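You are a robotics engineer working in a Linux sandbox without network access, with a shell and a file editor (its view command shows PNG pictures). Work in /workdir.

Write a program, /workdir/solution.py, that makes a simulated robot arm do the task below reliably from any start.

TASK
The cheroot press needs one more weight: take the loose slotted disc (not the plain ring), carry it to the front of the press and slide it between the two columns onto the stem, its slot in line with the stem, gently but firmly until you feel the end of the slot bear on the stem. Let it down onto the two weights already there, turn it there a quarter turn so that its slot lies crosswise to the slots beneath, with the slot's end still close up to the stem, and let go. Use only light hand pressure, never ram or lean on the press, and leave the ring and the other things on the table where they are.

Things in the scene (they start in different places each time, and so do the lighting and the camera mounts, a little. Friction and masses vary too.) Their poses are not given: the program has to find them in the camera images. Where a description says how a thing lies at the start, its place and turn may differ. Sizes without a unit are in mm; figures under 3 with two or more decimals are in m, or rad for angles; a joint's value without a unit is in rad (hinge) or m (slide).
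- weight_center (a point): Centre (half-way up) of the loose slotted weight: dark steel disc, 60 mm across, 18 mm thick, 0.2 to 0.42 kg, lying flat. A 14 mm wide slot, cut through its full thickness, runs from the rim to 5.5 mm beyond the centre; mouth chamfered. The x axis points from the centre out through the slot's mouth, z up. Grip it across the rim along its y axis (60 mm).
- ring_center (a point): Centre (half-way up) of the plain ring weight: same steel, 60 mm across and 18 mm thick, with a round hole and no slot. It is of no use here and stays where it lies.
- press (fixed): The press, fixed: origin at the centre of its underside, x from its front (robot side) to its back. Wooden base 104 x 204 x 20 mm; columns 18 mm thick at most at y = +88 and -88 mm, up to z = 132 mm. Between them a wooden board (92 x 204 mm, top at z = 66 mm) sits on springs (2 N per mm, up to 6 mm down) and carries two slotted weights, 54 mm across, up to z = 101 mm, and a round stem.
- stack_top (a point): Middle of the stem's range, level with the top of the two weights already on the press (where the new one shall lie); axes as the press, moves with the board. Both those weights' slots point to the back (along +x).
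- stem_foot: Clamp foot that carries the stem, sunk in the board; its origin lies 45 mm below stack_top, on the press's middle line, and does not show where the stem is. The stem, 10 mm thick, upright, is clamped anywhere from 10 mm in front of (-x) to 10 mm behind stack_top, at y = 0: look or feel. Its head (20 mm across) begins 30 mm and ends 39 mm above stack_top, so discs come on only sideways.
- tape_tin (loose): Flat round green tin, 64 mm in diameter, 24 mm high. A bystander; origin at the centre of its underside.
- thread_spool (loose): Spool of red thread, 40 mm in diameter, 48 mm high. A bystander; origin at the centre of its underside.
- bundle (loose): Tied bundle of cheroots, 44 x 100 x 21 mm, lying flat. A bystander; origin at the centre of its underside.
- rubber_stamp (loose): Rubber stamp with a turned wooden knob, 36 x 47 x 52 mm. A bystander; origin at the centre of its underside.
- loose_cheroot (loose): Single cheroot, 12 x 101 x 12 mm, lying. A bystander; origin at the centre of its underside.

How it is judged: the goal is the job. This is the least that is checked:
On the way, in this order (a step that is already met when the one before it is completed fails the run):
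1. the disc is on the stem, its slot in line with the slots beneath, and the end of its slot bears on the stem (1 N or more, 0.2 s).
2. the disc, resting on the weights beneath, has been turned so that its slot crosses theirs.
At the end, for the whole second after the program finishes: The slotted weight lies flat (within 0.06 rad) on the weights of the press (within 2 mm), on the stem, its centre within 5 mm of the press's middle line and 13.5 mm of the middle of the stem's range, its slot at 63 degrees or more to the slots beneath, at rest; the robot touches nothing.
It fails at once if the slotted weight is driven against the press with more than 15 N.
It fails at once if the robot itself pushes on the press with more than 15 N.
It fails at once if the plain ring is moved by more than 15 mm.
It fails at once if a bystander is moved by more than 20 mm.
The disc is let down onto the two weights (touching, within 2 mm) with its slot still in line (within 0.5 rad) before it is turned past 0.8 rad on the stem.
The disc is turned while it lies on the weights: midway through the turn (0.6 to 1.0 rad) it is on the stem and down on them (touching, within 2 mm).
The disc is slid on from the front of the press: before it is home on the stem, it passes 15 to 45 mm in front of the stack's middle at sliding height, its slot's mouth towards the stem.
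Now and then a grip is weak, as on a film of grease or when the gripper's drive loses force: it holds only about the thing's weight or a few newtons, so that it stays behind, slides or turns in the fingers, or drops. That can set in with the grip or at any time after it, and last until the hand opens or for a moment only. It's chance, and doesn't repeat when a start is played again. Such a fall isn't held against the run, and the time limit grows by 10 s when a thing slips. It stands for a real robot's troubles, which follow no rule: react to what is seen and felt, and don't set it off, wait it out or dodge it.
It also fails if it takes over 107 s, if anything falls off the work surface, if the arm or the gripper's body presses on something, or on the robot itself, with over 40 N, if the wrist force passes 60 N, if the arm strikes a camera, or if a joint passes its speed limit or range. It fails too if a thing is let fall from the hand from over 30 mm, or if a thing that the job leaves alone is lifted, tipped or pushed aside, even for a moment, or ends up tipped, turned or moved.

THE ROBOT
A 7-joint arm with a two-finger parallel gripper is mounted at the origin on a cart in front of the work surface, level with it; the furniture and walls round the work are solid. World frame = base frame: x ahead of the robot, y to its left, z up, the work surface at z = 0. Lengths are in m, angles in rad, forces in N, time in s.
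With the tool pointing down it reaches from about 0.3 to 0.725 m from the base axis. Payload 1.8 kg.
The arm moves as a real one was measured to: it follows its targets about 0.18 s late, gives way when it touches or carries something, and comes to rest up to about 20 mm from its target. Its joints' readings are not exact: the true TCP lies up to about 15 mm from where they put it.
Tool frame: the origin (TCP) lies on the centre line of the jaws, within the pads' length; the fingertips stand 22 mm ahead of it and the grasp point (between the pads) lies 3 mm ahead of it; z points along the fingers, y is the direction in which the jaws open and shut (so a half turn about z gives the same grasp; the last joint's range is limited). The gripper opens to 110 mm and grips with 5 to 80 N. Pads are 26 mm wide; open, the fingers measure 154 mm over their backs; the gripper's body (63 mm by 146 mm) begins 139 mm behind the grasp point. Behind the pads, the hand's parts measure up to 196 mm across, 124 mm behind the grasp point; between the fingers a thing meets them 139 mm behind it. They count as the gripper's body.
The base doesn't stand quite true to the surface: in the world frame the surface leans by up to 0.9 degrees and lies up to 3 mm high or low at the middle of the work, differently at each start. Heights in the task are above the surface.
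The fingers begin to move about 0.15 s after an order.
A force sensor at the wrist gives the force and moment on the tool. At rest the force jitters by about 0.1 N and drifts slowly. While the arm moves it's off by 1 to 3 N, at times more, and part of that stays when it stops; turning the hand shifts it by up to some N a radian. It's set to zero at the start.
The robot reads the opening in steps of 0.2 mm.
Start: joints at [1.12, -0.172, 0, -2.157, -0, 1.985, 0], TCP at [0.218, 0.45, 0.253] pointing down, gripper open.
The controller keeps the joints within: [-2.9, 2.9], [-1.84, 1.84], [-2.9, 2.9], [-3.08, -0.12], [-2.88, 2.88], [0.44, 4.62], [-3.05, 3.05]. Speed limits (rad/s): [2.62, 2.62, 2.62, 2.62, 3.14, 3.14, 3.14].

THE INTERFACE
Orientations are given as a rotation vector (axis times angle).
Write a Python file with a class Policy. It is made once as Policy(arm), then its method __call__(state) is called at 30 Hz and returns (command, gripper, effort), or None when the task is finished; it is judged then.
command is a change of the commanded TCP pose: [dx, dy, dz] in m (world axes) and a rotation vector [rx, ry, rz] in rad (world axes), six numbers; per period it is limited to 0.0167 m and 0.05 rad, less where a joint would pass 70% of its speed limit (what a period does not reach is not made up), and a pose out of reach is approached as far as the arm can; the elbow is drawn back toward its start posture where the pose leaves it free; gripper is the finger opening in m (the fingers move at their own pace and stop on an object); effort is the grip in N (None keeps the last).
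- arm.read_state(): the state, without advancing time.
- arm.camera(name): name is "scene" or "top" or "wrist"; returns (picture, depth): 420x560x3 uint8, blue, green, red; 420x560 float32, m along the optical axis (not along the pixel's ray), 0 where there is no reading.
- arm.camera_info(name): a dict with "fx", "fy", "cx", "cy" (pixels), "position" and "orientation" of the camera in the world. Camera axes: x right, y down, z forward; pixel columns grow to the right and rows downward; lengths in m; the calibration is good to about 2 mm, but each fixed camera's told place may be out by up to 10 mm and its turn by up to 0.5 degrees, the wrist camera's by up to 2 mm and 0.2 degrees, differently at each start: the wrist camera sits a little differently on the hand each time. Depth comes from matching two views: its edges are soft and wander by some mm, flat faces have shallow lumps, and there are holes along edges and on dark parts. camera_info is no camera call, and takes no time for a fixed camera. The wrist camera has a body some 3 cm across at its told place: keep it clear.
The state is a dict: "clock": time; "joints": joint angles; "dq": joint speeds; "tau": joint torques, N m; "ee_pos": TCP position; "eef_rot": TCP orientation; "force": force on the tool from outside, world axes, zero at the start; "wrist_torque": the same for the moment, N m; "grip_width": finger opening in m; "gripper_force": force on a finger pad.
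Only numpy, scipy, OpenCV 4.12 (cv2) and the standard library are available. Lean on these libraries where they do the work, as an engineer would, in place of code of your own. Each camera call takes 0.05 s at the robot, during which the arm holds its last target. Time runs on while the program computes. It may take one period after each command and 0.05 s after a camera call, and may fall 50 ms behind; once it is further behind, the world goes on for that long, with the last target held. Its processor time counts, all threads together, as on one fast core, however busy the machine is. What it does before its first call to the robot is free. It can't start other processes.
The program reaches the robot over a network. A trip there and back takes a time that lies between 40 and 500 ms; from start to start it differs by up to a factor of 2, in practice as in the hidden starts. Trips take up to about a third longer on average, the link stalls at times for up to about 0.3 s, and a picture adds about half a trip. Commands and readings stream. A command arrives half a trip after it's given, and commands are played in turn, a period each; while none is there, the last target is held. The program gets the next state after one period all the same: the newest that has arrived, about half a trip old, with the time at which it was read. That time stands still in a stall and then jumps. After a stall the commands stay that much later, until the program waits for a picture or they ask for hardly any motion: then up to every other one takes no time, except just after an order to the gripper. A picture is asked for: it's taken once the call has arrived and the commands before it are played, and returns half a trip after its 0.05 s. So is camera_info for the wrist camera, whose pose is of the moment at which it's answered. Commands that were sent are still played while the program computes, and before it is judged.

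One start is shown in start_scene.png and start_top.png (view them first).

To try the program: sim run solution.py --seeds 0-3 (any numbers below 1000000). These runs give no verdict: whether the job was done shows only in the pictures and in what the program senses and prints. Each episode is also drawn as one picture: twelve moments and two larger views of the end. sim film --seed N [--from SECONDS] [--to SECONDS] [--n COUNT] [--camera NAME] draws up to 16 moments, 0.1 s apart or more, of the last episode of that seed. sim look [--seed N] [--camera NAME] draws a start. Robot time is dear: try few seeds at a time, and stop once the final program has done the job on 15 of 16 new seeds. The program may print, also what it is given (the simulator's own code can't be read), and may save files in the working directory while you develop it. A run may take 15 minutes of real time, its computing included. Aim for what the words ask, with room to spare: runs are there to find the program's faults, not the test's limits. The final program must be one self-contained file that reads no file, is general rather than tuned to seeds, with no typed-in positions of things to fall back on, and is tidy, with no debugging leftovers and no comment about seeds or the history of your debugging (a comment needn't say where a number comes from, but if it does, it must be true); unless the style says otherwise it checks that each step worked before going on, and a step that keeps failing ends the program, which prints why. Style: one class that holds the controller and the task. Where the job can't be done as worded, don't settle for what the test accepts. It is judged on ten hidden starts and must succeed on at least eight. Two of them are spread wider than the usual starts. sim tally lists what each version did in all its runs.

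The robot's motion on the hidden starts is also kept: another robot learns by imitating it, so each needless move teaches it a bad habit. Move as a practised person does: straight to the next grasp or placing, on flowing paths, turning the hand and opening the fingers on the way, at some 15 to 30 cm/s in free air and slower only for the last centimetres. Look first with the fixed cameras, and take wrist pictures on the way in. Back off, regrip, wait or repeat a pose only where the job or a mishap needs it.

View /workdir/start_scene.png

View /workdir/start_top.png

```bash
cd /workdir; ls -la; sim --help; sim run --help; sim film --help; sim look --help; nproc; python3 -c "import cv2,scipy,numpy;print(cv2.__version__,scipy.__version__,numpy.__version__)"; python3 -c "import matplotlib"
```

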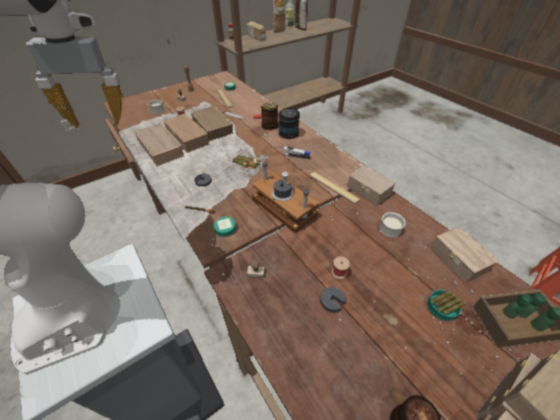

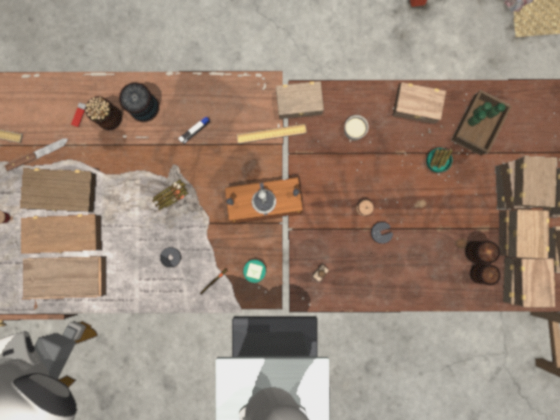

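```text
total 600
drwxr-xr-x  3 agent agent   4096 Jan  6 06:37 .
drwxr-xr-x 23 root  root    4096 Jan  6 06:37 ..
drwxr-xr-x  2 agent agent   4096 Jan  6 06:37 pics
-rw-r--r--  1 agent agent 290238 Jan  1  1970 start_scene.png
-rw-r--r--  1 agent agent 309447 Jan  1  1970 start_top.png
usage: sim [-h] {run,look,film,tally} ...

positional arguments:
  {run,look,film,tally}

options:
  -h, --help            show this help message and exit
usage: sim run [-h] [--seeds SEEDS] [--film] program

positional arguments:
  program

options:
  -h, --help     show this help message and exit
  --seeds SEEDS
  --film
usage: sim film [-h] [--seed SEED] [--from START] [--to STOP] [--n N]
                [--camera CAMERA]

options:
  -h, --help       show this help message and exit
  --seed SEED
  --from START
  --to STOP
  --n N
  --camera CAMERA
usage: sim look [-h] [--seed SEED] [--camera CAMERA]

options:
  -h, --help       show this help message and exit
  --seed SEED
  --camera CAMERA
4
4.12.0 1.16.1 2.3.5
Traceback (most recent call last):
  File "<string>", line 1, in <module>
    import matplotlib
ModuleNotFoundError: No module named 'matplotlib'
```

```bash
cd /workdir; mkdir -p data; cat > probe.py <<'E'
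import numpy as np, pickle, time, os
class Policy:
    def __init__(s, arm):
        s.arm=arm
    def __call__(s, st):
        d={'st':st}
        print(st)
        for n in ('top','scene','wrist'):
            d[n]=s.arm.camera(n); d[n+'_i']=s.arm.camera_info(n); print(n,d[n+'_i'], s.arm.read_state()['clock'])
        k=len([f for f in os.listdir('/workdir/data') if f.startswith('p')])
        pickle.dump(d,open('/workdir/data/p%d.pkl'%k,'wb'))
        return None
E
sim run probe.py --seeds 0-5; ls data pics; sim tally
```

```text
seed 0: ran (3.09 s)
  peaks (forces smoothed over 0.04 s; joint_speed as a share of its limit): {'wrist_N': 0.05, 'joint_speed': 0.0}
  printed:
    {'clock': 0.0, 'joints': array([ 1.11999675e+00, -1.66522878e-01,  5.91213473e-06, -2.15656975e+00,
           -1.54145729e-07,  1.98514445e+00,  5.92669668e-06]), 'dq': array([-0.00373882, -0.00212579, -0.00325256,  0.00042493,  0.00207347,
            0.00577813,  0.00056087]), 'tau': array([-1.19046507e-01, -2.81965186e+01, -2.81177655e-01,  2.54602169e+01,
            7.50982893e-01,  2.68579717e+00,  3.51014575e-04]), 'ee_pos': array([0.21771246, 0.44978689, 0.25061387]), 'eef_rot': array([ 2.65952029,  1.66737892, -0.0065181 ]), 'force': array([0., 0., 0.]), 'wrist_torque': array([-0.00266473, -0.00172365, -0.00400818]), 'gripper_force': 0.0, 'grip_width': 0.110547}
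    top {'fx': 486.31392961736327, 'fy': 486.31392961736327, 'cx': 279.29812589848194, 'cy': 216.2102154752133, 'position': array([ 0.47568991, -0.02302541,  1.40376502]), 'orientation': array([-2.18769628,  2.18850099, -0.05660217])} 0.3667
    scene {'fx': 298.744030970496, 'fy': 298.744030970496, 'cx': 278.5648491364006, 'cy': 208.37153711854893, 'position': array([ 0.20844293, -0.54807499,  0.67944974]), 'orientation': array([-2.25826996,  0.70460225, -0.250986  ])} 0.8333
    wrist {'fx': 323.04930008130935, 'fy': 323.04930008130935, 'cx': 277.0660929861004, 'cy': 203.97834387309553, 'position': array([0.23832886, 0.52298744, 0.45077881]), 'orientation': array([ 2.83991902, -0.65078469, -0.07775253])} 1.6417
seed 1: ran (3.3 s)
  peaks (forces smoothed over 0.04 s; joint_speed as a share of its limit): {'wrist_N': 0.04, 'joint_speed': 0.0}
  printed:
    {'clock': 0.0, 'joints': array([ 1.12000056e+00, -1.66520268e-01,  8.02372408e-07, -2.15657066e+00,
            9.60862106e-07,  1.98515800e+00, -1.57086200e-06]), 'dq': array([-0.00299299, -0.0008683 ,  0.00386172,  0.00277568,  0.00219649,
            0.00308271,  0.0018678 ]), 'tau': array([-3.16520939e-01, -2.77851463e+01, -5.07085489e-01,  2.55657042e+01,
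            7.55659005e-01,  2.73366149e+00, -3.76501287e-04]), 'ee_pos': array([0.21771436, 0.44979024, 0.25061331]), 'eef_rot': array([ 2.65952132,  1.66739035, -0.00650635]), 'force': array([0., 0., 0.]), 'wrist_torque': array([ 0.00395531, -0.00904958,  0.00267741]), 'gripper_force': 0.0, 'grip_width': 0.110547}
    top {'fx': 486.31392961736327, 'fy': 486.31392961736327, 'cx': 279.29812589848194, 'cy': 216.2102154752133, 'position': array([ 0.48746265, -0.01934181,  1.39394696]), 'orientation': array([-2.19117913,  2.23336434, -0.02989768])} 0.375
    scene {'fx': 298.744030970496, 'fy': 298.744030970496, 'cx': 278.5648491364006, 'cy': 208.37153711854893, 'position': array([ 0.23463677, -0.52227165,  0.68395955]), 'orientation': array([-2.26863009,  0.69911766, -0.27209602])} 0.9167
    wrist {'fx': 323.04930008130935, 'fy': 323.04930008130935, 'cx': 277.0660929861004, 'cy': 203.97834387309553, 'position': array([0.23833142, 0.52298696, 0.45078127]), 'orientation': array([ 2.83992586, -0.65078603, -0.07775021])} 1.8
seed 2: ran (3.07 s)
  peaks (forces smoothed over 0.04 s; joint_speed as a share of its limit): {'wrist_N': 0.03, 'joint_speed': 0.0}
  printed:
    {'clock': 0.0, 'joints': array([ 1.12000565e+00, -1.66519104e-01,  3.28255436e-06, -2.15657096e+00,
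           -3.15913859e-06,  1.98515807e+00,  1.03974485e-06]), 'dq': array([ 0.00226888,  0.00150309,  0.00250005, -0.00260607,  0.00185987,
            0.00137812,  0.00038331]), 'tau': array([-7.02129222e-02, -2.82861343e+01, -2.37667027e-01,  2.54386730e+01,
            7.56544481e-01,  2.67674749e+00, -1.41232773e-02]), 'ee_pos': array([0.2177119 , 0.44979121, 0.25061259]), 'eef_rot': array([ 2.65951218,  1.66739683, -0.0065047 ]), 'force': array([0., 0., 0.]), 'wrist_torque': array([ 0.00099613,  0.00519689, -0.00283042]), 'gripper_force': 0.0, 'grip_width': 0.110547}
    top {'fx': 486.31392961736327, 'fy': 486.31392961736327, 'cx': 279.29812589848194, 'cy': 216.2102154752133, 'position': array([ 0.45616907, -0.0447671 ,  1.42575444]), 'orientation': array([-2.14943742,  2.21606462, -0.05014375])} 0.3417
    scene {'fx': 298.744030970496, 'fy': 298.744030970496, 'cx': 278.5648491364006, 'cy': 208.37153711854893, 'position': array([ 0.20051618, -0.54656037,  0.67877988]), 'orientation': array([-2.27041909,  0.68082856, -0.28004324])} 0.8333
    wrist {'fx': 323.04930008130935, 'fy': 323.04930008130935, 'cx': 277.0660929861004, 'cy': 203.97834387309553, 'position': array([0.23833577, 0.52298495, 0.45077905]), 'orientation': array([ 2.8399187 , -0.65078436, -0.07775258])} 1.625
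seed 3: ran (3.44 s)
  peaks (forces smoothed over 0.04 s; joint_speed as a share of its limit): {'wrist_N': 0.06, 'joint_speed': 0.0}
  printed:
    {'clock': 0.0, 'joints': array([ 1.12000222e+00, -1.66518255e-01, -7.31880151e-07, -2.15656903e+00,
            5.93284202e-06,  1.98515121e+00,  2.28511024e-06]), 'dq': array([ 6.38739776e-05,  2.36598904e-03, -8.89007608e-04, -1.45428194e-03,
            1.02054471e-04, -2.00453675e-03,  2.94232656e-05]), 'tau': array([ 3.15793157e-01, -2.82748918e+01,  2.00070142e-01,  2.54259899e+01,
            7.79798187e-01,  2.68380084e+00,  2.67651386e-03]), 'ee_pos': array([0.21771235, 0.4497893 , 0.25061249]), 'eef_rot': array([ 2.65952629,  1.66738285, -0.00651988]), 'force': array([0., 0., 0.]), 'wrist_torque': array([-0.00263243, -0.00365956, -0.0055961 ]), 'gripper_force': 0.0, 'grip_width': 0.110547}
    top {'fx': 486.31392961736327, 'fy': 486.31392961736327, 'cx': 279.29812589848194, 'cy': 216.2102154752133, 'position': array([ 0.45358807, -0.03622908,  1.41719848]), 'orientation': array([-2.17616529,  2.20347273, -0.05758036])} 0.4083
    scene {'fx': 298.744030970496, 'fy': 298.744030970496, 'cx': 278.5648491364006, 'cy': 208.37153711854893, 'position': array([ 0.20297561, -0.52984012,  0.68069006]), 'orientation': array([-2.27954774,  0.61378579, -0.30185411])} 1.0083
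    wrist {'fx': 323.04930008130935, 'fy': 323.04930008130935, 'cx': 277.0660929861004, 'cy': 203.97834387309553, 'position': array([0.23833095, 0.52298638, 0.45077803]), 'orientation': array([ 2.83991716, -0.65078463, -0.07775325])} 1.95
seed 4: ran (2.69 s)
  peaks (forces smoothed over 0.04 s; joint_speed as a share of its limit): {'wrist_N': 0.06, 'joint_speed': 0.0}
  printed:
    {'clock': 0.0, 'joints': array([ 1.12000173e+00, -1.66519707e-01,  2.01215944e-06, -2.15656399e+00,
            1.85738822e-06,  1.98515526e+00, -6.08568069e-06]), 'dq': array([-0.00120543, -0.00142927, -0.00158895,  0.00079733,  0.00160111,
           -0.00039036, -0.00024426]), 'tau': array([-2.03529532e-01, -2.78076784e+01, -3.97646426e-01,  2.55533731e+01,
            7.47890425e-01,  2.74712266e+00, -1.81329767e-02]), 'ee_pos': array([0.21771388, 0.44979245, 0.25061593]), 'eef_rot': array([ 2.65951786,  1.66740024, -0.0065024 ]), 'force': array([0., 0., 0.]), 'wrist_torque': array([ 0.01039429, -0.00746562,  0.01116228]), 'gripper_force': 0.0, 'grip_width': 0.110547}
    top {'fx': 486.31392961736327, 'fy': 486.31392961736327, 'cx': 279.29812589848194, 'cy': 216.2102154752133, 'position': array([ 0.48540691, -0.01918347,  1.39166803]), 'orientation': array([-2.16037174,  2.23792003, -0.06874963])} 0.275
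    scene {'fx': 298.744030970496, 'fy': 298.744030970496, 'cx': 278.5648491364006, 'cy': 208.37153711854893, 'position': array([ 0.22549238, -0.51540743,  0.71213925]), 'orientation': array([-2.31128354,  0.70530846, -0.26778903])} 0.6583
    wrist {'fx': 323.04930008130935, 'fy': 323.04930008130935, 'cx': 277.0660929861004, 'cy': 203.97834387309553, 'position': array([0.2383309 , 0.52298726, 0.45078133]), 'orientation': array([ 2.83992593, -0.65078622, -0.07775039])} 1.275
seed 5: ran (2.82 s)
  peaks (forces smoothed over 0.04 s; joint_speed as a share of its limit): {'wrist_N': 0.03, 'joint_speed': 0.0}
  printed:
    {'clock': 0.0, 'joints': array([ 1.12000251e+00, -1.66523303e-01,  1.10002040e-06, -2.15657809e+00,
            2.49956967e-06,  1.98514835e+00, -7.10602407e-06]), 'dq': array([-0.00181664, -0.00345961,  0.00103817, -0.00074016,  0.00150858,
           -0.00465626, -0.00211714]), 'tau': array([-1.60049044e-01, -2.83277955e+01, -3.39050361e-01,  2.54130185e+01,
            7.40877809e-01,  2.67062189e+00,  6.13511380e-03]), 'ee_pos': array([0.21771041, 0.44978557, 0.2506105 ]), 'eef_rot': array([ 2.65950998,  1.6673965 , -0.00652615]), 'force': array([0., 0., 0.]), 'wrist_torque': array([-0.00087844,  0.0023513 ,  0.00376916]), 'gripper_force': 0.0, 'grip_width': 0.110547}
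    top {'fx': 486.31392961736327, 'fy': 486.31392961736327, 'cx': 279.29812589848194, 'cy': 216.2102154752133, 'position': array([ 0.44923658, -0.04168984,  1.41846762]), 'orientation': array([-2.15710429,  2.20712391, -0.06364777])} 0.3
    scene {'fx': 298.744030970496, 'fy': 298.744030970496, 'cx': 278.5648491364006, 'cy': 208.37153711854893, 'position': array([ 0.21726263, -0.52092074,  0.67353157]), 'orientation': array([-2.22836291,  0.7207425 , -0.28791076])} 0.7
    wrist {'fx': 323.04930008130935, 'fy': 323.04930008130935, 'cx': 277.0660929861004, 'cy': 203.97834387309553, 'position': array([0.23833425, 0.52298547, 0.45077868]), 'orientation': array([ 2.83991817, -0.6507843 , -0.07775291])} 1.375
6 run
data:
p0.pkl
p1.pkl
p2.pkl
p3.pkl
p4.pkl
p5.pkl

pics:
version 1, probe.py: 6 runs, on seeds 0-5; peak wrist force 0 N, highest fall 0 mm, largest shift of a thing to be left alone 0 mm
The program as it stands hasn't run.
```

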